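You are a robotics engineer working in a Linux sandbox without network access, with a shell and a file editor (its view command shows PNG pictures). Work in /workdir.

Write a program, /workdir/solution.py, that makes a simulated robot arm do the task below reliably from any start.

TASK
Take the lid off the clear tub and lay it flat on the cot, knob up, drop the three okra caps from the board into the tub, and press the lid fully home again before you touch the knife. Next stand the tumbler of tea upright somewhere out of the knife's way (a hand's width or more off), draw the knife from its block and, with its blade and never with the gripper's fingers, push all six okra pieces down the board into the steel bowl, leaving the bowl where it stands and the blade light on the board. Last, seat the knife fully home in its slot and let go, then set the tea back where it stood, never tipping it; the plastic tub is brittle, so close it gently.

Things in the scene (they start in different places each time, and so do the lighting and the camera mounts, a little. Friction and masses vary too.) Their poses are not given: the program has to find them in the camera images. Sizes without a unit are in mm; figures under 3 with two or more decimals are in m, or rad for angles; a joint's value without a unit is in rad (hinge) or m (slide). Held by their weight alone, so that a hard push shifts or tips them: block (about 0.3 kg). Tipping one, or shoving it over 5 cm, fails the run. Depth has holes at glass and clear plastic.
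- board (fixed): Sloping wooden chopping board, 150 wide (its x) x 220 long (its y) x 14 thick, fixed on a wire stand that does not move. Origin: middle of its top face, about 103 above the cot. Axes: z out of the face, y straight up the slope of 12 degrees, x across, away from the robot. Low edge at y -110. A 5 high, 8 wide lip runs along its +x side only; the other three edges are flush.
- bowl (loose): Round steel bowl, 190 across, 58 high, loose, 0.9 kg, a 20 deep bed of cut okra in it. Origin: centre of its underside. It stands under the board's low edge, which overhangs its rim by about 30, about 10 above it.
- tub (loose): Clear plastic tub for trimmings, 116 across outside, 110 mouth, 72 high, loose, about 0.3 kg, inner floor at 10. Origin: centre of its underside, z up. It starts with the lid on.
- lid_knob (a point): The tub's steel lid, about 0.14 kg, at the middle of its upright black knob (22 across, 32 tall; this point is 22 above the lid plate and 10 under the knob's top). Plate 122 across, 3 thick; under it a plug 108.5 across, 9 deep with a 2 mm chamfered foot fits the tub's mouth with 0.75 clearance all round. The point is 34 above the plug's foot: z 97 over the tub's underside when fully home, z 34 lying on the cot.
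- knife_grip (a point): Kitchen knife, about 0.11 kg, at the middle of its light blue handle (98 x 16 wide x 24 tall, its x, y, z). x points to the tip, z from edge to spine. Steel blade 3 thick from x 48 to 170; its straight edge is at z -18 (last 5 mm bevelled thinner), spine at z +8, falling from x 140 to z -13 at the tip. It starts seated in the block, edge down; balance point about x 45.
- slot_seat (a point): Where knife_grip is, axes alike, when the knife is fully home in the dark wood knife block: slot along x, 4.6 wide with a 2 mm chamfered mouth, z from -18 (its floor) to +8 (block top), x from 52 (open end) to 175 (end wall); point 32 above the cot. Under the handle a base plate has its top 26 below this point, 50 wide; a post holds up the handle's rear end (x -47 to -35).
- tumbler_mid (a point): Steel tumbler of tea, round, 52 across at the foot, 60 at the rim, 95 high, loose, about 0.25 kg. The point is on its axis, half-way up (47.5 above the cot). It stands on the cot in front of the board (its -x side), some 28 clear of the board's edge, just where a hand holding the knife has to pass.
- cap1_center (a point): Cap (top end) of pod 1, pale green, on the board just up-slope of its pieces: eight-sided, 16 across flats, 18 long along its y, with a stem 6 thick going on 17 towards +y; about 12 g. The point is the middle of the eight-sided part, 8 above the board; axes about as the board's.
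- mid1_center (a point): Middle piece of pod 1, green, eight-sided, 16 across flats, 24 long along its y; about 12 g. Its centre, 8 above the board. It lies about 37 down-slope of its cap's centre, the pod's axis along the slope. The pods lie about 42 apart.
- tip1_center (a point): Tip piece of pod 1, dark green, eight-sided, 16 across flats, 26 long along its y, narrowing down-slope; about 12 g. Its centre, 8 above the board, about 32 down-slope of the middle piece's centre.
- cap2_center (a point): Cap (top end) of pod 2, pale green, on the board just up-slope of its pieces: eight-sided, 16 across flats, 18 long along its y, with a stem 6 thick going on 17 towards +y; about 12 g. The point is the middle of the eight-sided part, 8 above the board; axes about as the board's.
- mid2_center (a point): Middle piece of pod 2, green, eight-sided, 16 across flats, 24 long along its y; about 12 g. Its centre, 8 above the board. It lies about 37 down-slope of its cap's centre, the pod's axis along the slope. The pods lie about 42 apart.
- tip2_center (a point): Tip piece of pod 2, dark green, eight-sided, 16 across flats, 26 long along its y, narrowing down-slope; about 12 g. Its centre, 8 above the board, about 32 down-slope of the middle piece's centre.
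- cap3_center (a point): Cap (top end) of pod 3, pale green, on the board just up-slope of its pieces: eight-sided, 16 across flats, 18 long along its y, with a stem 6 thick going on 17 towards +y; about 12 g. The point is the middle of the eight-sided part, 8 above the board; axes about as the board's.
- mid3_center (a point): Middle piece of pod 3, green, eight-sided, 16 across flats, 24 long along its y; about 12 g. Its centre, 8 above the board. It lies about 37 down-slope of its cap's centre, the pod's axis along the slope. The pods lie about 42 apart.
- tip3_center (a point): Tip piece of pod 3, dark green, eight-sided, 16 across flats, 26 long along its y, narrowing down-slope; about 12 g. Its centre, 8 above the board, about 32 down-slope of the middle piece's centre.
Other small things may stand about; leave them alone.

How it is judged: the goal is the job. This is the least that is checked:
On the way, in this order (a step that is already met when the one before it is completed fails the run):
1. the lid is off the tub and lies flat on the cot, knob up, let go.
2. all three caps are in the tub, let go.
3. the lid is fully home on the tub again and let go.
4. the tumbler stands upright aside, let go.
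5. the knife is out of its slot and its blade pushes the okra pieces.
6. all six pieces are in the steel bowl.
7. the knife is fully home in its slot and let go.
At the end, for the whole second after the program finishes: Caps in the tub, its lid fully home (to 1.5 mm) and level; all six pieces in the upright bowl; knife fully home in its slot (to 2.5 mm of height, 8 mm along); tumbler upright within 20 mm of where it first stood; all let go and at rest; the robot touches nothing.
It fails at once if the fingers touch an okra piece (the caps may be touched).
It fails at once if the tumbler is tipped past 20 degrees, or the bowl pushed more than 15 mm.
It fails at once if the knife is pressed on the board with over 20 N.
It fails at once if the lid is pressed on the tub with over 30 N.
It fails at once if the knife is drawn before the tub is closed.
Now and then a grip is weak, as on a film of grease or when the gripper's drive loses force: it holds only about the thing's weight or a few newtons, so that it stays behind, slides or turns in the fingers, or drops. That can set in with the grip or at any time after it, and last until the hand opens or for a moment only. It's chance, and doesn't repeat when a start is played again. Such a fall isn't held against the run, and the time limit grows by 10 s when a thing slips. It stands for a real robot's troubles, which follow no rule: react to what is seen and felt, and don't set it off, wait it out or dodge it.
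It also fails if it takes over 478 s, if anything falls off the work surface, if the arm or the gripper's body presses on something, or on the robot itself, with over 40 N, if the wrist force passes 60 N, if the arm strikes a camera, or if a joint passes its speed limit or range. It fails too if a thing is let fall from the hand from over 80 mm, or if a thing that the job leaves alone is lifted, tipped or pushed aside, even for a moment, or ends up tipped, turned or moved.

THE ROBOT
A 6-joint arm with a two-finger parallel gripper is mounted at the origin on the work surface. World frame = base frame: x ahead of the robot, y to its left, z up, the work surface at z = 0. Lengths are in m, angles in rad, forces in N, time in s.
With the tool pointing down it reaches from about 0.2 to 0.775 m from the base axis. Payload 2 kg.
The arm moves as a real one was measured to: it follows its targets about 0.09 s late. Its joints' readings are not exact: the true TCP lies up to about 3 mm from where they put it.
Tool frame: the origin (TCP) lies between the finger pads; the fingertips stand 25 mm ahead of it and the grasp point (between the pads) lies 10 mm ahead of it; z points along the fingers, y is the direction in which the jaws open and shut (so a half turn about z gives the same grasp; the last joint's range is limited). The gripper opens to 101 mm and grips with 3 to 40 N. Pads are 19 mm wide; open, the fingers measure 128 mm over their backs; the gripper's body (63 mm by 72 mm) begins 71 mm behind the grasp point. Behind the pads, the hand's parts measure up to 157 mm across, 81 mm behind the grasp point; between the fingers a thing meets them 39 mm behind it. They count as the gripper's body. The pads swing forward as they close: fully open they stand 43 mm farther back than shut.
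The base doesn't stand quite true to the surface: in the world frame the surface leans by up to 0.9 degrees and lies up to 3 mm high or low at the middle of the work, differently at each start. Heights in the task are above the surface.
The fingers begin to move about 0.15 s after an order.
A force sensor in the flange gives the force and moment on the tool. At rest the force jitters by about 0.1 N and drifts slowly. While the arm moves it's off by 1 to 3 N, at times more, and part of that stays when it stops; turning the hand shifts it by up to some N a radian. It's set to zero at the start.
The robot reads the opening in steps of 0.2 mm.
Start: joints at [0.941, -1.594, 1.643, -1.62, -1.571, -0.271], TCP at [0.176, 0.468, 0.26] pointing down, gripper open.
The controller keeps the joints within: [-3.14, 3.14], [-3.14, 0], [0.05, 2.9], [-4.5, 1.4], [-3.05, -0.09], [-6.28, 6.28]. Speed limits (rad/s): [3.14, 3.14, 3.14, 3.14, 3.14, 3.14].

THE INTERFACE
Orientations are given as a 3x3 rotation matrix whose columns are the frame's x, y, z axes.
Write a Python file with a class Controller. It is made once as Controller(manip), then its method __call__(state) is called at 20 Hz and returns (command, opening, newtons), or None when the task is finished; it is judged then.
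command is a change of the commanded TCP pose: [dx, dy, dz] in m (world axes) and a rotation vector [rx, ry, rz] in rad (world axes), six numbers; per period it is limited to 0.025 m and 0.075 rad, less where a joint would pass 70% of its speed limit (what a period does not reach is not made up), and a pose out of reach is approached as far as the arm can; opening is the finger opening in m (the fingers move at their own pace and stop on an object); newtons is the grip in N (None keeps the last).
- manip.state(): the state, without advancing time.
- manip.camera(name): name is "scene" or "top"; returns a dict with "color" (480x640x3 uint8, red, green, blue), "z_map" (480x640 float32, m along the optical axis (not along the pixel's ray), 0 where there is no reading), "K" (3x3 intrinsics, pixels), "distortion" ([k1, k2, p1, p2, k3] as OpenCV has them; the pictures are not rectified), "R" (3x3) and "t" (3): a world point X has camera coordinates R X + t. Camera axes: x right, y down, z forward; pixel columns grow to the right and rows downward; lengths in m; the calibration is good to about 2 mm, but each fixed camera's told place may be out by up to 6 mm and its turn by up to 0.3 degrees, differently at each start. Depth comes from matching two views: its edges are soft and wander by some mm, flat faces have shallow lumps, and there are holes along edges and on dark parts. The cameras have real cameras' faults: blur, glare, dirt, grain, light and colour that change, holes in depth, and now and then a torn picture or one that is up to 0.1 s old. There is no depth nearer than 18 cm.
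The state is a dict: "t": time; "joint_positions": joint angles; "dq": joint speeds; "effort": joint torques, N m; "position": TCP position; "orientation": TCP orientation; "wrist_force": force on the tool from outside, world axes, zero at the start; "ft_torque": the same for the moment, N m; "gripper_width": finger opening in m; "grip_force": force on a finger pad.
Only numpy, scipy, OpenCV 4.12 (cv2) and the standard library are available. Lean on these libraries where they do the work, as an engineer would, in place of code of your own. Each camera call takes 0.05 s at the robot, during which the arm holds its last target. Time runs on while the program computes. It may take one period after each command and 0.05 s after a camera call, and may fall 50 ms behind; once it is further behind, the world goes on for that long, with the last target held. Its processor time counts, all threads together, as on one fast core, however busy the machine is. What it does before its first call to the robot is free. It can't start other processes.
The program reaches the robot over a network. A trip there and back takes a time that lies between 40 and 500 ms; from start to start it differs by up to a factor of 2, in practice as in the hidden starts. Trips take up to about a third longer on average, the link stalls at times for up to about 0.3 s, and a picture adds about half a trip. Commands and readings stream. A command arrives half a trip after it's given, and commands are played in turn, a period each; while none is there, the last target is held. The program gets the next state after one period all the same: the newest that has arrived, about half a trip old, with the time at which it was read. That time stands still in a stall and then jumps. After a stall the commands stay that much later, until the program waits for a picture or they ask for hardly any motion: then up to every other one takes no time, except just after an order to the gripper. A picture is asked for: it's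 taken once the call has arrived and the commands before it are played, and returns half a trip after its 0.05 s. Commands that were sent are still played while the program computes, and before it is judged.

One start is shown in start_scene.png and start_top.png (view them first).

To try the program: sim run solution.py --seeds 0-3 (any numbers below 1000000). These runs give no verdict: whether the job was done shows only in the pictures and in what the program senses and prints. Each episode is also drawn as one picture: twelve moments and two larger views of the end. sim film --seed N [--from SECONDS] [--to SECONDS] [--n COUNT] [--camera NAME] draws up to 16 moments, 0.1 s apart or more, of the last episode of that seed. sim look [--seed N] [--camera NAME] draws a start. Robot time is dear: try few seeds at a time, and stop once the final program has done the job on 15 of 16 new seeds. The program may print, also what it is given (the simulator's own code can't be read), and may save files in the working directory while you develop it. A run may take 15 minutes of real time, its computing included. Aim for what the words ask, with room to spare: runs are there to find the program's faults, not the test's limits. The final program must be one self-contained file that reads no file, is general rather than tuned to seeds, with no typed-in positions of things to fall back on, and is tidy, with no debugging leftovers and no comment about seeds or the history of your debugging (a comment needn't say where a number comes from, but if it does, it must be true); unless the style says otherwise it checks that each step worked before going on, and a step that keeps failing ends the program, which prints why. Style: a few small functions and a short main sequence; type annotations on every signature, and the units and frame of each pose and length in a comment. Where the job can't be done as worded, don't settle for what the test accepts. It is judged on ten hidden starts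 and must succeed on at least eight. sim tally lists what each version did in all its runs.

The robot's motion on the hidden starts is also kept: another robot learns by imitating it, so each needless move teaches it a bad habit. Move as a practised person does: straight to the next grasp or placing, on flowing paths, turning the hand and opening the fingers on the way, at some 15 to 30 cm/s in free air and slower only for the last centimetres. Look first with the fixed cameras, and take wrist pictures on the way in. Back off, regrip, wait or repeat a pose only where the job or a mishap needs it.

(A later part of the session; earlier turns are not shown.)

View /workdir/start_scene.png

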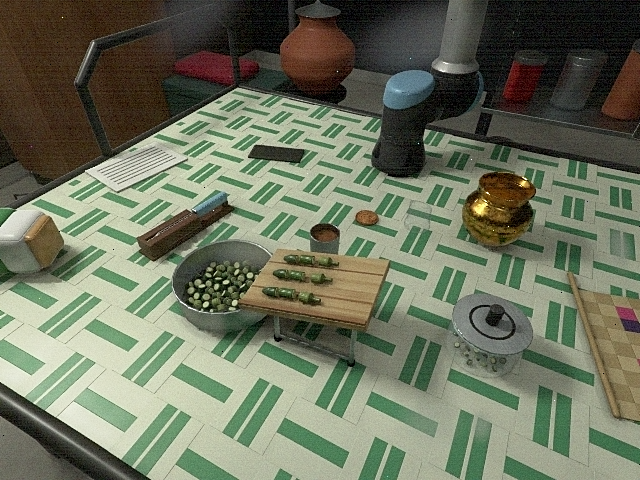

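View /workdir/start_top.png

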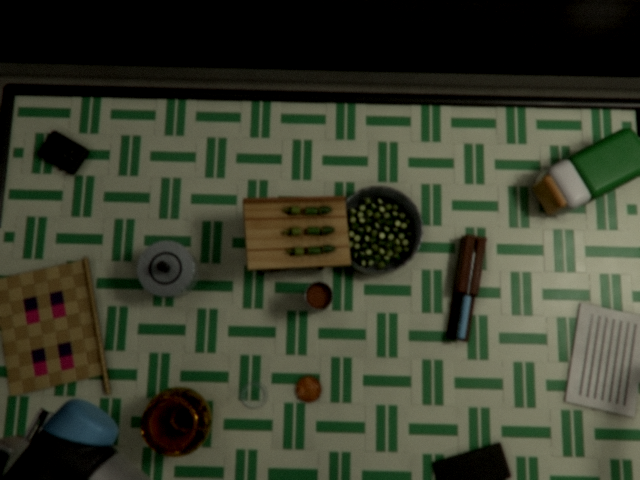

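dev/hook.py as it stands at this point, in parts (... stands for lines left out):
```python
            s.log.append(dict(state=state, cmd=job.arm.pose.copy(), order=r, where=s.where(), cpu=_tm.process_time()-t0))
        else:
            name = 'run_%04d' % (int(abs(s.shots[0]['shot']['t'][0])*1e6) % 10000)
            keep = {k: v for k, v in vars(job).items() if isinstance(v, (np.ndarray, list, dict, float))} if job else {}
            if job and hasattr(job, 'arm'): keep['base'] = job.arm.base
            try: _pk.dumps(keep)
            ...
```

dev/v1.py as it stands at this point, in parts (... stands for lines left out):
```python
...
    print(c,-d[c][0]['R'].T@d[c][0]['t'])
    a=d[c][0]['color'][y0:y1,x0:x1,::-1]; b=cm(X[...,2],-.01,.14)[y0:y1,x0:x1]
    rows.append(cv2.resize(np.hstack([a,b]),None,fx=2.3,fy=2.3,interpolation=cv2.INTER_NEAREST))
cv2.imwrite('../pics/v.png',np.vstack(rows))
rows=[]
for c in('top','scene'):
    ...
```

```bash
cd /workdir/dev; cat > t7.py <<'E'
import sys,io,contextlib
with contextlib.redirect_stdout(io.StringIO()): from t6 import *
def pads(v,H,w):
    tip=FINGERTIP-setback(w)
    parts=[box((-.0095,.0095),(s*w/2,s*(w/2+.0125)),(tip-.028,tip)) for s in(1,-1)]
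    ray=H[:3,3]-v.eye;lat=np.cross(ray,(0,0,1));lat/=np.linalg.norm(lat)
    best=max((np.mean([contrast(v,apply(pose(lat*a+(0,0,b))@H,p),1) for p in parts]),a,b) for a in np.arange(-.004,.0041,.0005) for b in np.arange(-.004,.0041,.0005))
    return np.array([best[1]*1e3,best[2]*1e3])
for n in '3009 4705 9786 0549 1777 3672 7526 1741 7181'.split():
    d=load(n);j=d['job'];V=[view(d,i) for i in range(len(d['shots']))];lid=j['lid'][:3,3]
    rel=[l['cmd'][:3,3] for l in d['log'] if 'release' in l['where'][1]][0]
    S=j['sightings'];w=np.array([(np.sum((p-rel)**2)+.01)**-3 for p,_ in S[:2]]);sh=np.average([s for _,s in S[:2]],axis=0,weights=w)
    P=pose((*lid[:2],.075))
    print(n,lid[1]>0,'start top',ringscore(V[:1],P),'scene',ringscore(V[1:2],P),'end',ringscore(V[-1:],P),'rest',ringscore([V[3]],pose((*(rel+sh)[:2],.012))),'pads',*[pads(V[i],pose(S[i-2][1])@d['shots'][i]['hand'],w) for i,w in((2,.042),(3,.029),(4,.078),(5,.036)) if i<len(V)])
for n in('5008','5432','5448'):
    d=pickle.load(open(f'../data/e2_{n}.pkl','rb'));shot,T,w=d['shots'][3];v=View(shot,d['base']);s=sight_hand(v,T)
    g=[l[1] for l in d['log'] if l[4]=='grasp'][-1]
    print('in hand',ringscore([v],pose((*(T[:2,3]+s[:2]),.075+.0297))))
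E
python3 t7.py
```

```text
3009 True start top [ 0.5  0.  29.5] scene [ 1.  -0.5 45.2] end [-4.5 -0.5 42.7] rest [-1.5  0.  35.3] pads [-0.5  2. ] [2. 2.] [0.  0.5] [1.5 0.5]
4705 False start top [-0.5  0.5 26.6] scene [ 0.5  1.  20.9] end [ 0.   1.5 15.4] rest [ 0.   0.5 14.6] pads [1.5 1.5] [0. 2.] [1.  1.5] [0.5 0.5]
9786 False start top [ 0.  -0.5 31.9] scene [ 0.   1.  41.1] end [ 0.5  1.5 40.6] rest [ 1.5  0.5 22.3] pads [1.  1.5] [1.5 2.5] [0.5 1.5] [1.  1.5]
0549 True start top [ 0.5  0.  26.8] scene [ 0.5  0.5 49.2] end [-1.5  0.5 50.1] rest [-1.  -0.5 37. ] pads [0. 3.] [0.5 2. ] [-0.5  1.5] [-1.  1.]
1777 True start top [-0.5 -0.5 28.7] scene [-0.5  0.  40.3] end [-1.5  0.  40.5] rest [-1.5  0.  32.2] pads [ 0. -4.] [1.5 2.5] [0. 1.] [0.5 1. ]
3672 False start top [ 0.  0. 30.] scene [ 1.   1.  26.2] end [-0.5  2.  13.5] rest [-1.   0.5 24.7] pads [1.5 2.5] [1.5 2.5] [0. 1.] [1. 1.]
7526 False start top [-0.5  0.  28.8] scene [ 0.5  0.5 24.3] end [ 0.   1.  23.2] rest [-0.5 -0.5 19.4] pads [0.5 1.5] [1.5 2. ] [-0.5  0.5] [0.5 0.5]
1741 True start top [ 1.5  0.  30.1] scene [ 0.5 -0.5 44.8] end [-0.5 -0.5 45.6] rest [-0.5  0.  33.4] pads [0.5 2.5] [2.5 2.5] [0.  1.5] [-0.5  0.5]
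7181 True start top [-1.  -0.5 39.2] scene [ 1.   0.  40.5] end [0.5 1.5 6.9] rest [ 0.5  1.5 19.5] pads [-0.5  1.5] [0.5 1.5]
in hand [-0.5  0.5 38.1]
in hand [ 0.5  1.5 13.8]
in hand [ 0.5  2.  18. ]
```

```bash
cd /workdir; cp solution.py dev/v_nominal.py; python3 - <<'E'
s=open('solution.py').read()
head=s[:s.index('def find_okra')]
sight=s[s.index('def sight_hand'):s.index('def map_cot')].replace('0.0178, 0.0346]), 0.0066, 0.0367','0.018, 0.0351]), 0.0066, 0.0372')
head=head.replace("from collections.abc import Callable, Generator, Iterator, Sequence","from collections.abc import Callable, Generator, Sequence")
head=head.replace("cached_property, lru_cache","cached_property, lru_cache, partial")
head=head.replace('''def turn(start''','''def tilt_of(frame: Array) -> float:
    return float(np.arctan2(np.hypot(*frame[:2, 2]), frame[2, 2]))


def apart(a: Array, b: Array) -> float:
    """Level distance between two poses."""
    return float(np.linalg.norm((a - b)[:2, 3]))


def turn(start''')
head=head.replace("KNOB_ON_TUB, KNOB_ON_COT = 0.097, 0.034  # height of lid_knob\n","KNOB_ON_TUB, KNOB_ON_COT = 0.097, 0.034  # height of lid_knob\nTUB_HEIGHT = 0.072\n")
mid='''def find_okra(views: Sequence[View], board: Array) -> Array:
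    """Points 1 mm apart (board frame) covering the okra on the board, stems left out."""
    points = grid((-0.063, 0.068), (-0.104, 0.104), 0.008, 0.001)
    light, redness, _ = cv2.split(np.mean([view.sample(view.tone, apply(board, points)) for view in views], axis=0))
    wood = np.median(redness)
    green = (redness < wood - np.clip(0.7 * wood, 0.06, 0.13)) & (light < np.median(light) + 0.1)
    return points[ndimage.binary_opening(ndimage.binary_fill_holes(green), disc(11))]


def find_caps(okra: Array) -> list[Array]:
    """Centres (board frame) of the caps: the top ends of the three pods."""
    across = np.unique(okra[:, 0])
    lanes = [lane for lane in np.split(across, np.flatnonzero(np.diff(across) > 0.004) + 1) if len(lane) > 10]
    if len(lanes) != 3:
        raise Mishap(f"{len(lanes)} pods are to be seen, not 3")
    pods = [okra[np.isin(okra[:, 0], lane)] for lane in lanes]
    return [pod[pod[:, 1] > pod[:, 1].max() - 0.024].mean(0) for pod in pods]


def fit_cap(board: Array, views: Sequence[View], guess: Array) -> Array:
    """The guessed pose, if a cap still lies there on the board."""
    centre = apply(inverse(board), guess[:3, 3])[:2]
    offsets = find_okra(views, board)[:, :2] - centre
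    offsets = offsets[np.all(abs(offsets) < (0.02, 0.017), axis=1)]
    if len(offsets) < 150 or np.linalg.norm(offsets.mean(0)) > 0.005:
        raise Mishap("the cap is not where it lay")
    return guess @ pose((offsets[:, 1].mean(), -offsets[:, 0].mean(), 0))


STRAY


def fit_lid(views: Sequence[View], guess: Array) -> Array:
    """Pose of lid_knob near a guess: height and tilt from the plate's depth, place from its dark ring.

    Where the lid lies flat on the tub or on the cot, the pose is exactly level and at that height.
    """
    points = views[-1].xyz[views[-1].solid] - guess[:3, 3] + (0, 0, 0.022)
    points = points[(abs(np.hypot(points[:, 0], points[:, 1]) - 0.036) < 0.014) & (abs(points[:, 2]) < 0.025)]
    a, b, c = fit_plane(points) if len(points) > 150 else (0, 0, 0)
    height = guess[2, 3] + c
    for flat in (KNOB_ON_TUB, KNOB_ON_COT):
        if abs(height - flat) + 0.055 * np.hypot(a, b) < 0.005:  # caught on the rim, one side is 7 to 9 mm up
            a, b, height = 0, 0, flat
    plate = pose((*guess[:2, 3], height - 0.022), 0, -np.arctan(a), np.arctan(b))
    step, slack = 0.0005, 24  # slack in steps
    window = grid((-0.054, 0.0541), (-0.054, 0.0541), 0, step)
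    off_ring = (np.hypot(window[..., 0], window[..., 1])[slack:-slack, slack:-slack] - 0.033) / 0.0025
    ridge = np.float32((off_ring ** 2 - 1) * np.exp(-off_ring ** 2 / 2))
    match = np.mean([cv2.matchTemplate(view.sample(view.tone, apply(plate, window))[..., 0], ridge,
                                       cv2.TM_CCOEFF_NORMED, mask=np.float32(abs(off_ring) < 3))
                     for view in views], axis=0)
    _, score, _, (column, row) = cv2.minMaxLoc(np.nan_to_num(match, posinf=0))
    if score < 0.2:
        raise Mishap("the lid is not where it should be")
    return plate @ pose(((row - slack) * step, (column - slack) * step, 0.022), yaw_of(guess))


def find_lid(yaw: float, views: Sequence[View]) -> Array:
    """Pose of lid_knob, on the tub or off it."""
    try:
        blob, points = find_blob(views[:1], (0.055, 0.12), (0.104, 0.104), "lid")
        return fit_lid(views, pose((*blob[:2, 3], np.median(points[:, 2]) + 0.022), yaw))
    except Mishap:
        blob, points = find_blob(views[:1], (0.006, 0.12), (0.108, 0.108), "lid")
        return fit_lid(views, pose((*blob[:2, 3], np.median(points[:, 2]) + 0.022), yaw))


def fit_tub(view: View, guess: Array) -> Array:
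    """The guessed pose, shifted if the open tub's rim shows that the tub has moved."""
    rim = view.xyz[abs(view.xyz[..., 2] - TUB_HEIGHT) < 0.007][:, :2] - guess[:2, 3]
    rim = rim[np.hypot(*rim.T) < 0.085]
    if not 50 < len(rim) < 600:
        return guess
    fit = optimize.least_squares(lambda centre: np.hypot(*(rim - centre).T) - 0.058, (0, 0),
                                 loss="cauchy", f_scale=0.002, x_scale=0.001)
    moved = np.hypot(*fit.x) > 0.003 and np.median(abs(fit.fun)) < 0.003
    return pose((*fit.x, 0)) @ guess if moved else guess


def fit_tumbler(views: Sequence[View], guess: Array) -> Array:
    """Pose of the upright tumbler's foot near a guess."""
    found, strength = snap(views, guess, TUMBLER)
    tea = np.vstack([view.between(0.065, 0.1) for view in views])
    if strength < 0.45 or np.sum(np.hypot(*(tea[:, :2] - found[:2, 3]).T) < 0.03) < 40:
        raise Mishap("the tumbler is not standing where it should be")
    return found


def find_tumbler(yaw: float, views: Sequence[View]) -> Array:
    """Pose of the upright tumbler's foot."""
    return fit_tumbler(views, pose(find_blob(views[:1], (0.06, 0.11), (0.05, 0.047), "tumbler")[0][:3, 3], yaw))


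def find_seat(views: Sequence[View]) -> Array:
    """Pose of slot_seat, the knife being at home."""
    blob = find_blob(views, (0.024, 0.056), (0.213, 0.046), "knife block")[0]
    points = np.vstack([view.between(0.024, 0.056) for view in views])
    points = apply(inverse(blob), points)
    points = points[np.all(abs(points[:, :2]) < (0.15, 0.04), axis=1)]
    backwards = points[points[:, 0] > 0.04, 1].std() < points[points[:, 0] < -0.04, 1].std()  # the handle is narrow
    guess = blob @ pose(yaw=np.pi * backwards) @ pose((-0.087, 0, SEAT_HEIGHT))
    return snap(views, guess, HANDLE + BLOCK, turns=True)[0]


def fit_seat(views: Sequence[View], guess: Array) -> Array:
    """The guessed pose of slot_seat, or a new one if the block has moved."""
    found, strength = snap(views, guess, BLOCK, turns=True)
    moved = apart(found, guess) > 0.0035 or np.linalg.norm(turn(guess, found)) > 0.025
    return found if moved and strength > 0.4 else guess


def fit_knife(views: Sequence[View], seat: Array) -> Array:
    """Pose of knife_grip with the blade in the slot, wholly or partly."""
    points = apply(inverse(seat), np.vstack([view.between(SEAT_HEIGHT - 0.008, 0.11) for view in views]))
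    x, _, z = points[np.all(abs(points[:, :2] - (-0.025, 0)) < (0.065, 0.007), axis=1)].T
    if len(x) < 30:
        raise Mishap("the knife is not in its block")
    if np.median(z) > 0.014:
        slope, top = np.polyfit(x, z, 1)
        return seat @ pose((0, 0, top - 0.009), pitch=-np.arctan(slope))
    fits = [snap(views, seat @ pose((-back, 0, 0)), HANDLE) for back in (0, 0.01, 0.02)]
    back = -apply(inverse(seat), max(fits, key=lambda fit: fit[1])[0][:3, 3])[0]
    return seat @ pose((-back, 0, 0)) if back > 0.0055 else seat


def measure_droop(view: View, knife: Array, heights: Array) -> float:
    """The angle by which the held blade hangs below where it should be, about the fingers' pads."""
    points = view.between(0.04, 0.25)
    points = points[points[:, 2] > cv2.dilate(heights, disc(3))[cells(points)] + 0.006]
    x, y, z = (apply(inverse(knife), points) - (KNIFE_GRASP.point[0], 0, 0)).T
    radius, angle = np.hypot(x, z), np.arctan2(z, x)
    blade = (abs(y) < 0.008) & (x > 0.02) & (angle < 0.5)
    rings = [(middle, angle[blade & (abs(radius - middle) < 0.004)]) for middle in np.arange(0.04, 0.105, 0.008)]
    droops = [0.007 / middle - angles.max() for middle, angles in rings if len(angles) > 1]  # along the spine
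    return float(np.median(droops)) if len(droops) > 2 else 0.0


'''
tail='''def map_heights(top: View, scene: View) -> Array:
    """Map of the height of what stands on the cot; glass, a hole to both cameras, is taken to be tall."""
    heights = np.zeros(MAP.shape[:2], np.float32)
    for view in (top, scene):
        points = view.between(0.011, 0.24)
        np.maximum.at(heights, cells(points), points[:, 2])
    holes = [view.sample(cv2.medianBlur(np.float32(view.shot["z_map"] == 0), 5), MAP + (0, 0, 0.04)) > 0.5
             for view in (top, scene)]
    heights[ndimage.binary_opening(holes[0] & holes[1]) & (cv2.dilate(heights, disc(7)) == 0)] = 0.12
    return heights


def map_room(top: View, scene: View, heights: Array) -> Array:
    """Map of the radius of bare cot round each cell; 0 where the scene camera could not check a thing there."""
    redness = top.sample(top.tone, MAP)[..., 1]
    stripes = cv2.morphologyEx(redness, cv2.MORPH_BLACKHAT, disc(11)) > 0.1
    pattern = cv2.morphologyEx(stripes.astype(np.uint8), cv2.MORPH_CLOSE, disc(21)) > 0
    stained = ndimage.binary_opening(redness > np.percentile(redness[heights == 0], 60) + 0.15)
    standing = ndimage.binary_opening(heights > 0, np.ones((2, 2))) | (heights > 0.03)
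    room = ndimage.distance_transform_edt(pattern & ~stained & ~standing) * CELL
    in_sight = np.all([heights[cells(MAP + (scene.eye - MAP) * z / scene.eye[2])] < z + 0.012
                       for z in np.arange(0.02, 0.2, 0.02)], axis=0)
    return room * (ndimage.distance_transform_edt(in_sight) * CELL > 0.035)


def free_spot(room: Array, origin: Array, radius: float) -> Array:
    """A point of the cot near a pose and well within reach, with room for a thing of a radius."""
    usable = (room > radius) & (abs(distance_from(np.zeros(2)) - 0.5) < 0.19)
    if not usable.any():
        raise Failure("there is no free spot on the cot")
    cost = np.where(usable, distance_from(origin[:3, 3]) - 2 * room.clip(0, radius + 0.02), np.inf)
    return MAP[np.unravel_index(cost.argmin(), cost.shape)]


def out_of_way(room: Array, heights: Array, tumbler: Array, knife_poses: Sequence[Array]) -> Array:
    """The room map, less what is near the knife's way or cannot be reached from the tumbler in a low, straight line."""
    corners = np.vstack([apply(frame, box((-0.05, 0.17), (0,), (0,))) for frame in knife_poses])
    way = np.zeros(MAP.shape[:2], np.uint8)
    cv2.fillConvexPoly(way, cv2.convexHull(np.stack(cells(corners)[::-1], axis=1).astype(np.int32)), 1)
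    way[cells(tumbler[:3, 3])] = 1
    blocked = cv2.dilate(heights, disc(19)) > 0.03
    blocked = np.any([blocked[cells(MAP + (tumbler[:3, 3] - MAP) * share)] for share in np.arange(0, 0.9, 0.1)], axis=0)
    return room * (~blocked & (ndimage.distance_transform_edt(way == 0) * CELL > 0.13))


# ---------------------------------------------------------------- the arm

PERIOD = 0.05
FAST, SLOW = 0.28, 0.04  # m/s, in free air and next to things
ACCELERATION = 0.9  # m/s2
TURN_RADIUS = 0.2  # a rad of turn counts as this many m of path
DOWN = pose(roll=np.pi)  # the tool pointing down
FINGERTIP = 0.025  # ahead of the TCP, shut


def setback(opening: float) -> float:
    """How far behind their shut place the pads stand, taking them to swing on 55 mm links."""
    return 0.055 * (1 - np.sqrt(1 - (0.058 + opening / 0.11) ** 2))


def schedule(path: Array, speed: float, ease: Pair, slow: float) -> Array:
    """Where to be in each period along a polyline, the lengths in ease at its start and end taken slowly."""
    length = np.r_[0, np.cumsum(np.linalg.norm(np.diff(path, axis=0), axis=1))]
    s, step = np.linspace(0, length[-1] + 1e-6, 200, retstep=True)
    dense = np.stack([np.interp(s, length, axis) for axis in path.T], axis=1)
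    bend = np.gradient(np.gradient(dense, step, axis=0), step, axis=0)
    bend = np.linalg.norm(ndimage.gaussian_filter1d(bend, min(0.004 / step + 1, 50), axis=0), axis=1)
    limit = np.minimum(speed ** 2, 1.3 * ACCELERATION / (bend + 1e-6))  # of the speed squared
    limit[(s < ease[0]) | (s > s[-1] - ease[1])] = slow ** 2
    limit[[0, -1]] = 0
    v = np.sqrt(np.min(limit + 2 * ACCELERATION * abs(s[:, None] - s), axis=1))
    time = np.r_[0, np.cumsum(2 * step / (v[1:] + v[:-1]))]
    at = np.interp(np.arange(0, time[-1] + 2 * PERIOD, PERIOD), time, s)
    points = np.stack([np.interp(at, s, axis) for axis in dense.T], axis=1)
    return ndimage.uniform_filter1d(points, 3, axis=0, mode="nearest")


def arc(start: Array, goal: Array, heights: Array, outline: Array, clearance: float, hop: float) -> list[Array]:
    """Poses along the lowest smooth arch that keeps an outline (tool frame) clear of a height map.

    An end that is down among things is left or reached vertically, with a bulge of hop times the span.
    """
    u = np.linspace(0, 1, 50)
    bezier = np.c_[(1 - u) ** 3, 3 * u * (1 - u) ** 2, 3 * u ** 2 * (1 - u), u ** 3]
    share = bezier[:, 2:].sum(1, keepdims=True)
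    frames = np.tile(np.eye(4), (len(u), 1, 1))
    frames[:, :3, :3] = Rotation.from_rotvec(share * turn(start, goal)).as_matrix() @ start[:3, :3]
    frames[:, :2, 3] = start[:2, 3] + share * (goal - start)[:2, 3]
    swept = np.array([apply(frame, outline) for frame in frames])
    floor = (cv2.dilate(heights, disc(13))[cells(swept)] + clearance - swept[..., 2]).max(1)
    bulges = hop * apart(start, goal) * (floor[[0, -1]] > (start[2, 3] + 0.003, goal[2, 3] + 0.003))
    controls = optimize.linprog(np.ones(4), np.vstack([-bezier, (1, -1, 0, 0), (0, 0, -1, 1)]), -np.r_[floor, bulges],
                                bounds=[(start[2, 3], None)] * 2 + [(goal[2, 3], None)] * 2).x
    frames[:, 2, 3] = bezier @ controls
    return [*frames, goal]


class Arm:
    """Streams the commanded TCP pose, and watches the grip and the wrist force."""

    def __init__(self, state: dict, base: Array) -> None:
        self.state, self.base = state, base  # base takes the cot frame to the world
        self.pose = self.measured()  # as last commanded
        self.opening, self.newtons = state["gripper_width"], 10.0
        self.holding = False
        self.touched = -np.inf  # the greatest TCP height at which the held thing bore on something

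    def measured(self) -> Array:
        return inverse(self.base) @ np.vstack([np.c_[self.state["orientation"], self.state["position"]], (0, 0, 0, 1)])

    def send(self, target: Array) -> Steps:
        old, new = self.base @ self.pose, self.base @ target
        self.pose = target
        self.state = yield np.r_[new[:3, 3] - old[:3, 3], turn(old, new)], self.opening, self.newtons

    def step(self, target: Array) -> Steps:
        """One period towards a pose; brakes and raises if the hand loses its load or strikes something."""
        drift = (target - self.pose)[:3, 3].clip((-1, -1, 0))
        yield from self.send(target)
        if self.state["wrist_force"][2] > 6:
            self.touched = max(self.touched, self.measured()[2, 3])
        if self.state["wrist_force"][2] > 35:
            yield from self.send(raised(self.measured(), 0.005))
            raise Failure("the hand struck something")
        if self.holding and self.state["gripper_width"] < self.opening + 0.0008:
            self.holding = False
            for share in (0.8, 0.6, 0.4, 0.2):
                yield from self.send(pose(share * drift) @ self.pose)
            raise Mishap("it slipped from the fingers")

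    def wait(self, seconds: float, until: Callable[[], bool] = bool) -> Steps:
        """Hold still for a time, or until a test passes; returns whether it did."""
        for _ in range(round(seconds / PERIOD)):
            yield from self.step(self.pose)
            if until():
                return True
        return False

    def follow(self, frames: Sequence[Array], speed: float = FAST, ease: Pair = (0, 0), slow: float = SLOW,
               opening: float | None = None) -> Steps:
        """Flow through the poses to a stop at the last; the fingers go to opening on the way."""
        start = self.pose
        path = np.array([np.r_[frame[:3, 3], turn(start, frame) * TURN_RADIUS] for frame in (start, *frames)])
        points = schedule(path, speed, ease, slow)
        for count, point in enumerate(points):
            if opening is not None and count >= 0.45 * len(points):
                self.opening = opening
            if count == len(points) // 2:
                self.touched = -np.inf
            target = pose(point[:3])
            target[:3, :3] = Rotation.from_rotvec(point[3:] / TURN_RADIUS).as_matrix() @ start[:3, :3]
            yield from self.step(target)

    def grip(self, width: float, newtons: float) -> Steps:
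        """Close on a thing of a width. The fingers are not told to shut, so they stay put if it slips out."""
        self.opening, self.newtons = width - 0.004, newtons
        self.holding = yield from self.wait(2, lambda: self.state["grip_force"] > 0.5 * newtons
                                            and self.state["gripper_width"] < width + 0.004)
        if not self.holding:
            raise Mishap("the fingers got no grip")

    def release(self, opening: float) -> Steps:
        self.opening, self.holding = opening, False
        yield from self.wait(0.3)


# ---------------------------------------------------------------- handling things

@dataclass(frozen=True)
class Grasp:
    """How a thing is held and carried. Grips are light: a thing pressed on slides before the force is high."""
    point: tuple[float, float, float]  # midway between the fingertips, in the thing's frame; jaws along its y
    width: float
    opening: float  # on the way to it and from it
    underside: Array  # points along its bottom, in the thing's frame
    newtons: float = 8
    clearance: float = 0.018  # over what it passes
    speed: float = FAST
    hop: float = 0.15

    @property
    def tool(self) -> Array:
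        """Pose of the TCP in the thing's frame."""
        return raised(pose(self.point), FINGERTIP - setback(self.width)) @ DOWN


LID_GRASP = Grasp((0, 0, -0.009), 0.022, 0.042, ring(0.05, -0.034, 8), newtons=7)
CAP_GRASP = Grasp((0, 0, -0.004), 0.016, 0.029, box((-0.01, 0.01), (0,), (-0.008,)))
# The tumbler travels higher than it is deep in the fingers, so that if it slides out it is not dragged over.
TUMBLER_GRASP = Grasp((0, 0, 0.071), 0.060, 0.078, ring(0.014, 0, 6), clearance=0.034, speed=0.18, hop=0.05)
KNIFE_GRASP = Grasp((0.035, 0, -0.009), 0.016, 0.036, box(np.linspace(-0.04, 0.16, 7), (0,), (-0.018,)))
FINGERS = box((0,), (-0.03, 0, 0.03), (FINGERTIP,))  # tool frame
HOVER = 0.045  # above a grasp, where the hand stops for a picture
PRESS = 0.0015  # past where a thing comes to rest
TRIES = 4


@dataclass
class Thing:
    name: str
    pose: Array  # where it lies, or lay when it was picked up
    grasp: Grasp
    fit: Callable[[Sequence[View], Array], Array]  # finds it near a guess
    find: Callable[[Sequence[View]], Array]  # finds it anywhere, given the top and scene views
    size: Pair = (0, 0)  # radius, and height above its origin, as an obstacle


class Robot:
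    """The arm and the cameras together: picks, puts and looks in terms of poses as the cameras see them."""

    def __init__(self, manip: Any, state: dict) -> None:
        self.manip = manip
        top, scene = manip.camera("top"), manip.camera("scene")
        self.mounts = {"top": level(top), "scene": level(scene)}
        mounts = np.array(list(self.mounts.values()))
        base = pose(mounts[:, :3, 3].mean(0))
        base[:3, :3] = Rotation.from_matrix(mounts[:, :3, :3]).mean().as_matrix()
        scene_view = View(scene, self.mounts["scene"])
        self.mounts["top"] = self.mounts["top"] @ register(View(top, self.mounts["top"]), scene_view)
        self.first_views = View(top, self.mounts["top"]), scene_view
        self.arm = Arm(state, base)
        self.lookout = self.arm.pose  # where the arm hides nothing from the cameras
        self.heights = map_heights(*self.first_views)  # of what stays put
        self.loose: list[Thing] = []  # the other obstacles
        self.held: Thing | None = None
        self.sightings: list[tuple[Array, Array]] = []  # (TCP position, result of sight_hand)
        self.visits: list[tuple[Array, Array]] = []  # (hand pose as seen, shift used) at each pick and put

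    def shift_at(self, hand: Array) -> Array:
        """How far from its reading the camera sees the hand at a pose; unchanged on coming back to a place."""
        for place, shift in self.visits:
            if np.linalg.norm((place - hand)[:3, 3]) < 0.015:
                return shift
        if not self.sightings:
            return np.zeros(3)
        places, shifts = np.array(self.sightings).swapaxes(0, 1)
        return np.average(shifts, axis=0, weights=(np.sum((places - hand[:3, 3]) ** 2, axis=1) + 0.01) ** -3)

    def reach(self, place: Array, grasp: Grasp, visit: bool = False) -> Array:
        """The TCP pose to command in order to hold a thing at a place."""
        hand = place @ grasp.tool
        shift = self.shift_at(hand)
        if visit:
            self.visits.append((hand, shift))
        return pose(-shift) @ hand

    def route(self, goal: Array, sag: float = 0) -> list[Array]:
        """Poses from here to a TCP pose, clear of everything; sag is how far the load hangs too low."""
        heights = self.heights.copy()
        for thing in self.loose:
            if thing is not self.held:
                under = distance_from(thing.pose[:3, 3]) < thing.size[0]
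                heights[under] = heights[under].clip(thing.pose[2, 3] + thing.size[1])
        if self.held is None:
            return arc(self.arm.pose, goal, heights, FINGERS, Grasp.clearance, Grasp.hop)
        grasp = self.held.grasp
        outline = np.vstack([FINGERS, apply(inverse(grasp.tool), grasp.underside)])
        return arc(self.arm.pose, goal, heights, outline, grasp.clearance + sag, grasp.hop)

    def picture(self, name: str) -> View:
        return View(self.manip.camera(name), self.mounts[name])

    def look(self) -> Steps:
        """A scene picture with the arm at rest, which also tells where the hand really is."""
        for _ in range(TRIES):
            yield from self.arm.wait(0.3)
            view = self.picture("scene")
            shift = sight_hand(view, self.arm.pose)
            leeway = 0.007 if self.sightings else 0.025
            if np.linalg.norm(shift - self.shift_at(self.arm.pose)) < leeway:
                self.sightings.append((self.arm.pose[:3, 3], shift))
            if self.sightings:
                return view
        raise Failure("the camera cannot make out the hand")

    def look_above(self, thing: Thing) -> Steps:
        """Bring the open hand over the thing to be picked next, and look."""
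        hover = self.reach(thing.pose, thing.grasp) @ pose((0, 0, -HOVER))
        if np.linalg.norm((hover - self.arm.pose)[:3, 3]) > 0.012:
            yield from self.arm.follow(self.route(hover), opening=thing.grasp.opening)
        return (yield from self.look())

    def pick(self, thing: Thing) -> Steps:
        hand = self.reach(thing.pose, thing.grasp, visit=True)
        approach = hand @ pose((0, 0, -0.022))
        above = apart(approach, self.arm.pose) < 0.02
        yield from self.arm.follow([*([approach] if above else self.route(approach)), hand], ease=(0, 0.006),
                                   opening=thing.grasp.opening)
        yield from self.arm.grip(thing.grasp.width, thing.grasp.newtons)
        self.held = thing

    def carry(self, place: Array, ease: Pair) -> Steps:
        """Take the held thing to a place and press it down there."""
        hand = self.reach(place, self.held.grasp, visit=True)
        yield from self.arm.follow(self.route(raised(hand, -PRESS)), self.held.grasp.speed, ease)

    def let_go(self, place: Array) -> Steps:
        thing, self.held = self.held, None
        thing.pose = place
        yield from self.arm.release(thing.grasp.opening)

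    def relocate(self, thing: Thing) -> Steps:
        """After a mishap, see where a thing lies: from close by if that will do, else with the arm out of view."""
        self.held = None
        yield from self.arm.release(thing.grasp.opening)
        if self.arm.pose[2, 3] < 0.16:
            yield from self.arm.follow([raised(self.arm.pose, 0.17 - self.arm.pose[2, 3])])
        try:
            thing.pose = thing.fit([(yield from self.look())], thing.pose)
        except Mishap:
            yield from self.arm.follow([raised(self.arm.pose, 0.04), self.lookout])
            yield from self.arm.wait(0.3)
            thing.pose = thing.find([self.picture("top"), self.picture("scene")])

    def persevere(self, aim: str, thing: Thing, attempt: Callable[[], Steps]) -> Steps:
        """Make an attempt; if it goes wrong, find the thing again and make another."""
        for count in range(TRIES):
            try:
                if count:
                    yield from self.relocate(thing)
                return (yield from attempt())
            except Mishap as mishap:
                print(f"Trying to {aim}: {mishap}")
        raise Failure(f"could not {aim} in {TRIES} tries")


# ---------------------------------------------------------------- the job

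MAX_DROOP = 0.1  # of the knife in the fingers
# The hand's way into the slot, heel first so that the slot guides the blade: (height above home, tip-up angle).
SLOT_ENTRY = ((0.032, 0.08), (0.018, 0.06), (0.006, 0), (-PRESS, 0))


def stroke(board: Array, okra: Array) -> list[Array]:
    """Poses of knife_grip at the start and end of a sweep of the okra (board frame) over the board's low edge.

    The edge skims 3.5 mm above the board, and the fingers keep to the side of the nearest piece.
    """
    x = min(okra[:, 0].max() + 0.006 - 0.17, okra[:, 0].min() - 0.06, 0.063 - 0.17)
    return [board @ pose((x, y, 0.018 + 0.0035)) for y in (okra[:, 1].max() + 0.014, -0.118)]


class Job:
    """What lies where, and the steps of the task. Each step ends with a look from above the next one's thing."""

    def __init__(self, robot: Robot) -> None:
        self.robot, self.arm, views = robot, robot.arm, robot.first_views
        self.board = find_board(views)
        across = yaw_of(self.board)
        along = across + np.pi / 2
        self.okra = find_okra(views, self.board)
        self.caps = []
        for centre in find_caps(self.okra):
            over_lip = 0.003 * (centre[0] > 0.03)
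            self.caps.append(Thing("cap", self.board @ pose(centre + (0, 0, over_lip), np.pi / 2), CAP_GRASP,
                                   partial(fit_cap, self.board), self.find_stray_cap))
        self.tub = fit_lid(views[1:], find_lid(along, views))  # as the pose of lid_knob when home
        self.lid = Thing("lid", self.tub, LID_GRASP, fit_lid, partial(find_lid, along), (0.063, 0.01))
        self.tea_home = find_tumbler(across, views)
        self.tea = Thing("tumbler", self.tea_home, TUMBLER_GRASP, fit_tumbler, partial(find_tumbler, across),
                         (0.032, 0.095))
        self.seat = find_seat(views)
        self.knife = Thing("knife", self.seat, KNIFE_GRASP, self.locate_knife, self.locate_knife)
        self.droop = 0.0

        room = map_room(*views, robot.heights)
        robot.heights[distance_from(self.tea_home[:3, 3]) < 0.045] = 0
        robot.heights[distance_from(self.tub[:3, 3]) < 0.066] = TUB_HEIGHT
        robot.loose = [self.lid, self.tea]
        self.lid_rest = pose(free_spot(room, self.tub, 0.072) + (0, 0, KNOB_ON_COT), along)
        room = out_of_way(room, robot.heights, self.tea_home, [self.seat, *stroke(self.board, self.okra)])
        self.tea_aside = pose(free_spot(room, self.tea_home, 0.065), across)

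    def locate_knife(self, views: Sequence[View], *_: Array) -> Array:
        self.seat = fit_seat(views, self.seat)
        return fit_knife(views, self.seat)

    def find_stray_cap(self, views: Sequence[View]) -> Array:
        raise Failure("stray")

    def lay_lid_aside(self, next_thing: Thing) -> Steps:
        if self.lid.pose[2, 3] != KNOB_ON_COT:
            yield from self.robot.pick(self.lid)
            yield from self.robot.carry(self.lid_rest, (0.01, 0.01))
            yield from self.robot.let_go(self.lid_rest)
        view = yield from self.robot.look_above(next_thing)
        seen = fit_lid([view], self.lid.pose)
        if seen[2, 3] != KNOB_ON_COT:
            raise Mishap("the lid does not lie flat")
        if apart(seen, self.lid.pose) > 0.003:
            self.lid.pose = seen
        self.tub = fit_tub(view, self.tub)

    def bin_cap(self, cap: Thing, spot: Array) -> Steps:
        """Drop a cap at a spot (in the frame of lid_knob at home); the fingers tell that it got there."""
        yield from self.robot.pick(cap)
        place = self.tub @ pose(spot)
        try:
            yield from self.arm.follow(self.robot.route(self.robot.reach(place, CAP_GRASP)))
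        except Mishap:
            if apart(self.arm.measured(), self.tub) > 0.035:
                raise
        yield from self.robot.let_go(place)

    def close_tub(self) -> Steps:
        if self.lid.pose[2, 3] not in (KNOB_ON_TUB, KNOB_ON_COT):
            yield from self.lay_lid_aside(self.lid)  # levels it, and shows where the tub stands
        if self.lid.pose[2, 3] != KNOB_ON_TUB:
            yield from self.robot.pick(self.lid)
            yield from self.robot.carry(self.tub, (0, 0.018))
            yield from self.work_lid_home()
            yield from self.robot.let_go(self.tub)
        view = yield from self.robot.look_above(self.tea)
        if fit_lid([view], self.tub)[2, 3] != KNOB_ON_TUB:
            raise Mishap("the lid is not fully home")

    def work_lid_home(self) -> Steps:
        """Feel the press; if the lid bore on the rim too early, work it round in a small circle until it is in."""
        arm, pressed = self.arm, self.arm.pose
        yield from arm.wait(1.2, lambda: arm.measured()[2, 3] < pressed[2, 3] + 0.001)
        if arm.touched > pressed[2, 3] + PRESS + 0.002:
            circle = [pose(point) @ pressed for point in ring(0.0035, 0, 12)]
            yield from arm.follow([raised(frame, -0.0002 * count) for count, frame in enumerate(circle * 2)]
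                                  + [raised(pressed, -0.006)], SLOW)

    def move_tea(self, place: Array, next_thing: Thing) -> Steps:
        if apart(self.tea.pose, place) > 0.008:
            yield from self.robot.pick(self.tea)
            yield from self.robot.carry(place, (0.005, 0.01))
            yield from self.robot.let_go(place)
        seen = fit_tumbler([(yield from self.robot.look_above(next_thing))], place)
        if apart(seen, place) > 0.008:
            raise Mishap("the tumbler stands off its place")

    def draw_knife(self) -> Steps:
        yield from self.robot.pick(self.knife)
        yield from self.arm.follow([raised(self.arm.pose, 0.045)], ease=(0.01, 0))

    def look_at_knife(self) -> Steps:
        """Look, and measure how the held knife hangs."""
        view = yield from self.robot.look()
        knife = pose(self.robot.shift_at(self.arm.pose)) @ self.arm.pose @ inverse(KNIFE_GRASP.tool)
        self.droop = measure_droop(view, knife, self.robot.heights)
        return view

    def sheathe_knife(self) -> Steps:
        """Lower the knife into its slot and let go. One that has turned is set in short, to be taken afresh."""
        short = 0.012 if self.droop > MAX_DROOP else 0.0015
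        sag = 0.135 * np.sin(max(self.droop, 0))
        home = self.robot.reach(self.seat, KNIFE_GRASP) @ pose((-short, 0, 0))
        path = [home @ pose((0, 0, -height), pitch=pitch) for height, pitch in SLOT_ENTRY]
        if apart(self.arm.pose, home) > 0.03:
            path = self.robot.route(raised(path[0], sag), sag) + path
        yield from self.arm.follow(path, ease=(0, 0.05 + sag))
        yield from self.robot.let_go(self.seat)

    def clear_board(self) -> Steps:
        yield from self.draw_knife()
        for count in range(TRIES):
            view = yield from self.look_at_knife()
            if count:
                self.seat = fit_seat([view], self.seat)
            okra = find_okra([view], self.board)
            if len(okra) < 100:
                return
            if self.droop > MAX_DROOP:
                yield from self.sheathe_knife()
                raise Mishap("the knife turned in the fingers")
            start, end = (self.robot.reach(frame, KNIFE_GRASP) for frame in stroke(self.board, okra))
            path = [*self.robot.route(start @ pose((0, 0, -0.02))), start, end, raised(end, 0.04)]
            yield from self.arm.follow(path, ease=(0, apart(start, end) + 0.06), slow=0.08)
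        raise Failure("okra stays on the board")

    def seat_knife(self) -> Steps:
        if self.robot.held is None and not np.allclose(self.knife.pose, self.seat):
            yield from self.draw_knife()
            yield from self.look_at_knife()
        if self.robot.held is not None:
            yield from self.sheathe_knife()
        if not np.allclose(self.locate_knife([(yield from self.robot.look_above(self.tea))]), self.seat):
            raise Mishap("the knife is not fully home")

    def run(self) -> Steps:
        persevere = self.robot.persevere
        yield from self.robot.look_above(self.lid)
        yield from persevere("lay the lid aside", self.lid, partial(self.lay_lid_aside, self.caps[0]))
        for cap, spot in zip(self.caps, ring(0.014, -0.042, 3)):
            yield from persevere("drop a cap into the tub", cap, partial(self.bin_cap, cap, spot))
        yield from persevere("close the tub", self.lid, self.close_tub)
        yield from persevere("stand the tea aside", self.tea, partial(self.move_tea, self.tea_aside, self.knife))
        yield from persevere("clear the board", self.knife, self.clear_board)
        yield from persevere("seat the knife", self.knife, self.seat_knife)
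        yield from persevere("set the tea back", self.tea, partial(self.move_tea, self.tea_home, self.tea))
        print("Done: every step was checked.")


def main(manip: Any, state: dict) -> Steps:
    for _ in range(TRIES):
        try:
            job = Job(Robot(manip, state))
        except (Mishap, cv2.error) as mishap:
            print(f"Looking over the cot: {mishap}")
        else:
            return (yield from job.run())
    raise Failure("could not find everything on the cot")


class Controller:
    def __init__(self, manip: Any) -> None:
        self.manip = manip
        self.steps: Steps | None = None

    def __call__(self, state: dict) -> Order | None:
        try:
            if self.steps is None:
                self.steps = main(self.manip, state)
                return next(self.steps)
            return self.steps.send(state)
        except Failure as failure:
            print(f"Stopped: {failure}")
        except StopIteration:
            pass
        return None
'''
sight=sight.replace('''        if len(case) < 100:
            raise Mishap("the hand is not to be seen")
''','''        if len(case) < 100:
            return np.full(3, np.inf)
''').replace('How far from the robot\'s reading of it the camera sees the hand.','How far from the robot\'s reading of it the camera sees the hand; infinite if it does not.')
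open('solution.py','w').write(head+mid.replace('STRAY\n\n\n','')+sight+tail)
h=open('dev/hook.py').read()
h=h.replace("keep = {k: v for k, v in vars(job).items() if isinstance(v, (np.ndarray, list, dict, float))} if job else {}","keep = {k: v for o in (job, job.robot) for k, v in vars(o).items() if isinstance(v, np.ndarray) or k in ('mounts', 'sightings')}; keep['things'] = [t.pose for t in (*job.caps, job.lid, job.tea, job.knife)] if hasattr(job, 'knife') else []")
open('dev/hook.py','w').write(h)
E
cd dev; cat > t8.py <<'E'
import sys;sys.path.insert(0,'/workdir')
from solution import *
from util import load,cm
import time
np.set_printoptions(precision=1,suppress=True,linewidth=200)
class M:
    def __init__(s,d,k): s.d=d;s.k=k
    def camera(s,n): return s.d[n][s.k]
tiles=[]
for i in range(12):
    d=load(i)
    for k in range(3):
        t0=time.process_time()
        try: j=Job(Robot(M(d,k),d['state']))
        except (Mishap,Failure) as e: print(i,k,e);continue
        f=lambda T:np.r_[T[:2,3]*1e3,np.degrees(yaw_of(T))]
        print(i,f(j.tub)[:2],f(j.seat),np.array([apply(inverse(j.board),c.pose[:3,3])[:2] for c in j.caps]).ravel()*1e3,f(j.lid_rest)[:2],f(j.tea_aside)[:2],round(time.process_time()-t0,2))
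    v=j.robot.first_views[0];im=v.shot['color'][...,::-1].copy();im=np.clip(im*(120/im.mean()),0,255).astype(np.uint8)
    for P,c in((apply(j.lid_rest,ring(.061,-.034)),(0,0,255)),(apply(j.tea_aside,ring(.03,0)),(255,0,0))): cv2.polylines(im,[v.project(P).astype(np.int32)],True,c,2)
    tiles.append(im[100:])
cv2.imwrite('../pics/v.png',np.vstack([np.hstack(tiles[i:i+3]) for i in(0,3,6,9)]))
E
python3 t8.py
```

View /workdir/pics/v.png

```text
0 [500.8 342.4] [ 407.5 -317.4   -4.9] [-39.4   9.7  -1.5   5.7  40.2   8.6] [464. 180.] [364. 192.] 1.04
0 [500.7 342.7] [ 407.5 -317.3   -4.9] [-39.4   9.9  -1.2   5.7  40.4   8.4] [456. 180.] [364. 192.] 0.87
0 [500.7 342.4] [ 407.4 -317.5   -4.8] [-39.5  10.   -1.5   6.   39.9   8.7] [464. 180.] [364. 192.] 0.78
1 [521.4 327.6] [ 413.3 -305.3   -7.3] [-39.6   9.1   0.7  13.1  44.1   9.4] [448. 196.] [364. 196.] 0.92
1 [521.4 327.6] [ 413.5 -305.3   -7.4] [-39.5   9.1   0.7  13.1  44.2  10.2] [380. 380.] [364. 196.] 0.97
1 [521.3 327.6] [ 413.4 -305.2   -7.3] [-39.6   9.2   0.7  13.1  44.1   9.4] [388. 260.] [400. 228.] 0.92
2 [525.4 327.4] [ 439.2 -358.5    4.5] [-38.8   6.4  -0.8   9.5  44.    8.5] [380. 284.] [444. 204.] 1.01
2 [525.2 327.1] [ 439.1 -358.5    4.4] [-38.9   6.5  -0.8  10.3  43.8   9.1] [376. 292.] [440. 204.] 0.89
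2 [525.3 327.4] [ 439.5 -358.4    4.5] [-38.7   6.4  -0.5  10.3  44.2   8.4] [428. 212.] [444. 204.] 0.94
3 [ 544.  -352.5] [413.6 337.2  -6.8] [-43.9   8.9  -3.1  11.2  43.9   7.3] [ 420. -264.] [336. -84.] 0.94
3 [ 543.9 -352.2] [413.8 337.3  -6.9] [-43.8   8.1  -3.1  11.3  43.8   7.3] [ 444. -240.] [336. -84.] 0.84
3 [ 543.7 -352.4] [413.5 337.2  -6.8] [-44.1   8.2  -3.3  11.1  43.6   7.1] [ 448. -232.] [336. -84.] 0.92
4 [ 544.9 -314.2] [387.4 334.5  -2.5] [-39.    9.3   3.3  12.3  42.3  11.6] [ 400. -272.] [ 320. -136.] 0.97
4 [ 545.  -313.9] [387.  334.1  -2.4] [-39.    8.3   3.1  11.5  42.   10.5] [ 400. -348.] [ 296. -100.] 0.95
4 [ 544.9 -314. ] [387.5 334.4  -2.5] [-39.1   9.1   4.   13.3  42.3  11.5] [ 400. -276.] [ 296. -100.] 0.86
5 [ 557.7 -346.5] [393.5 316.2   4.2] [-39.9  13.9  -2.7  10.9  40.7  12.3] [ 408. -328.] [332. -84.] 0.96
5 [ 557.1 -346.8] [393.5 316.2   4.2] [-39.9  13.1  -3.1  11.   41.1  12.2] [ 408. -348.] [332. -84.] 0.85
5 [ 557.7 -346.5] [393.4 316.3   4.1] [-39.9  13.2  -3.4  11.   40.8  11.5] [ 412. -376.] [332. -84.] 0.82
6 [ 538.9 -317. ] [392.5 317.2   2.6] [-37.8  12.8  -0.4   9.8  41.3  11.8] [ 392. -364.] [320. -80.] 0.81
6 [ 538.9 -316.8] [392.5 317.    2.7] [-37.8  12.7  -0.3   8.9  41.5  11. ] [ 424. -212.] [320. -80.] 0.92
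6 [ 539. -317.] [392.6 317.    2.7] [-37.9  12.8  -0.4   9.   41.5  11. ] [ 436. -204.] [320. -80.] 0.93
7 [ 555.4 -359.4] [426.1 291.9   8.3] [-41.2   7.3  -2.7   8.3  40.6  13. ] [ 420. -296.] [312. -96.] 1.09
7 [ 555.6 -359.3] [425.9 291.6   8.4] [-41.5   7.3  -2.7   9.5  40.2  13.3] [ 408. -360.] [312. -96.] 0.97
7 [ 555.5 -359.4] [426.1 291.7   8.3] [-41.    6.5  -2.8   9.9  40.5  13. ] [ 408. -344.] [312. -96.] 1.15
8 [518.5 314.8] [ 423.2 -357.5    2.7] [-44.    8.1  -3.    4.8  39.8   7. ] [380. 376.] [396. 220.] 1.48
8 [518.6 315. ] [ 422.9 -357.3    2.8] [-44.    7.9  -3.2   4.9  39.5   7. ] [404. 216.] [396. 220.] 1.25
8 [518.5 314.8] [ 422.7 -357.1    2.8] [-43.7   8.4  -2.9   5.   39.9   7.3] [392. 228.] [396. 220.] 1.28
9 [500.8 311.7] [ 429.8 -334.9   -4.7] [-40.8  13.4   1.1  10.3  40.1   8.4] [440. 172.] [404. 188.] 1.26
9 [501.  311.6] [ 430.1 -334.8   -4.9] [-40.7  15.7   1.4  10.5  40.    8.4] [452. 168.] [404. 192.] 0.89
9 [501.2 311.6] [ 429.9 -335.    -4.7] [-40.8  14.1   1.3  10.3  40.3   9.2] [452. 168.] [412. 192.] 0.95
10 [ 552.9 -335.6] [404.6 316.3   7.7] [-40.8  12.3  -2.    7.4  38.4  10.5] [ 416. -272.] [ 292. -108.] 1.11
10 [ 552.5 -335.8] [404.6 316.3   7.7] [-40.6  11.7  -2.1   6.7  38.5   9.9] [ 404. -308.] [ 292. -108.] 1.04
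10 [ 552.5 -335.6] [404.7 316.3   7.7] [-41.   10.8  -2.    6.2  38.4   9.6] [ 408. -380.] [ 292. -108.] 1.1
11 [ 557.6 -349.1] [399.8 354.4  -8.4] [-41.4   9.9  -1.9  12.1  39.4   7.2] [ 416. -296.] [324. -84.] 1.08
11 [ 557.5 -349.5] [399.8 354.5  -8.5] [-41.1   9.1  -1.6  12.   39.6   7. ] [ 408. -348.] [324. -84.] 1.26
11 [ 557.1 -349.9] [400.1 354.7  -8.6] [-41.3   9.1  -2.   11.2  39.5   7.1] [ 408. -328.] [324. -84.] 1.28
```

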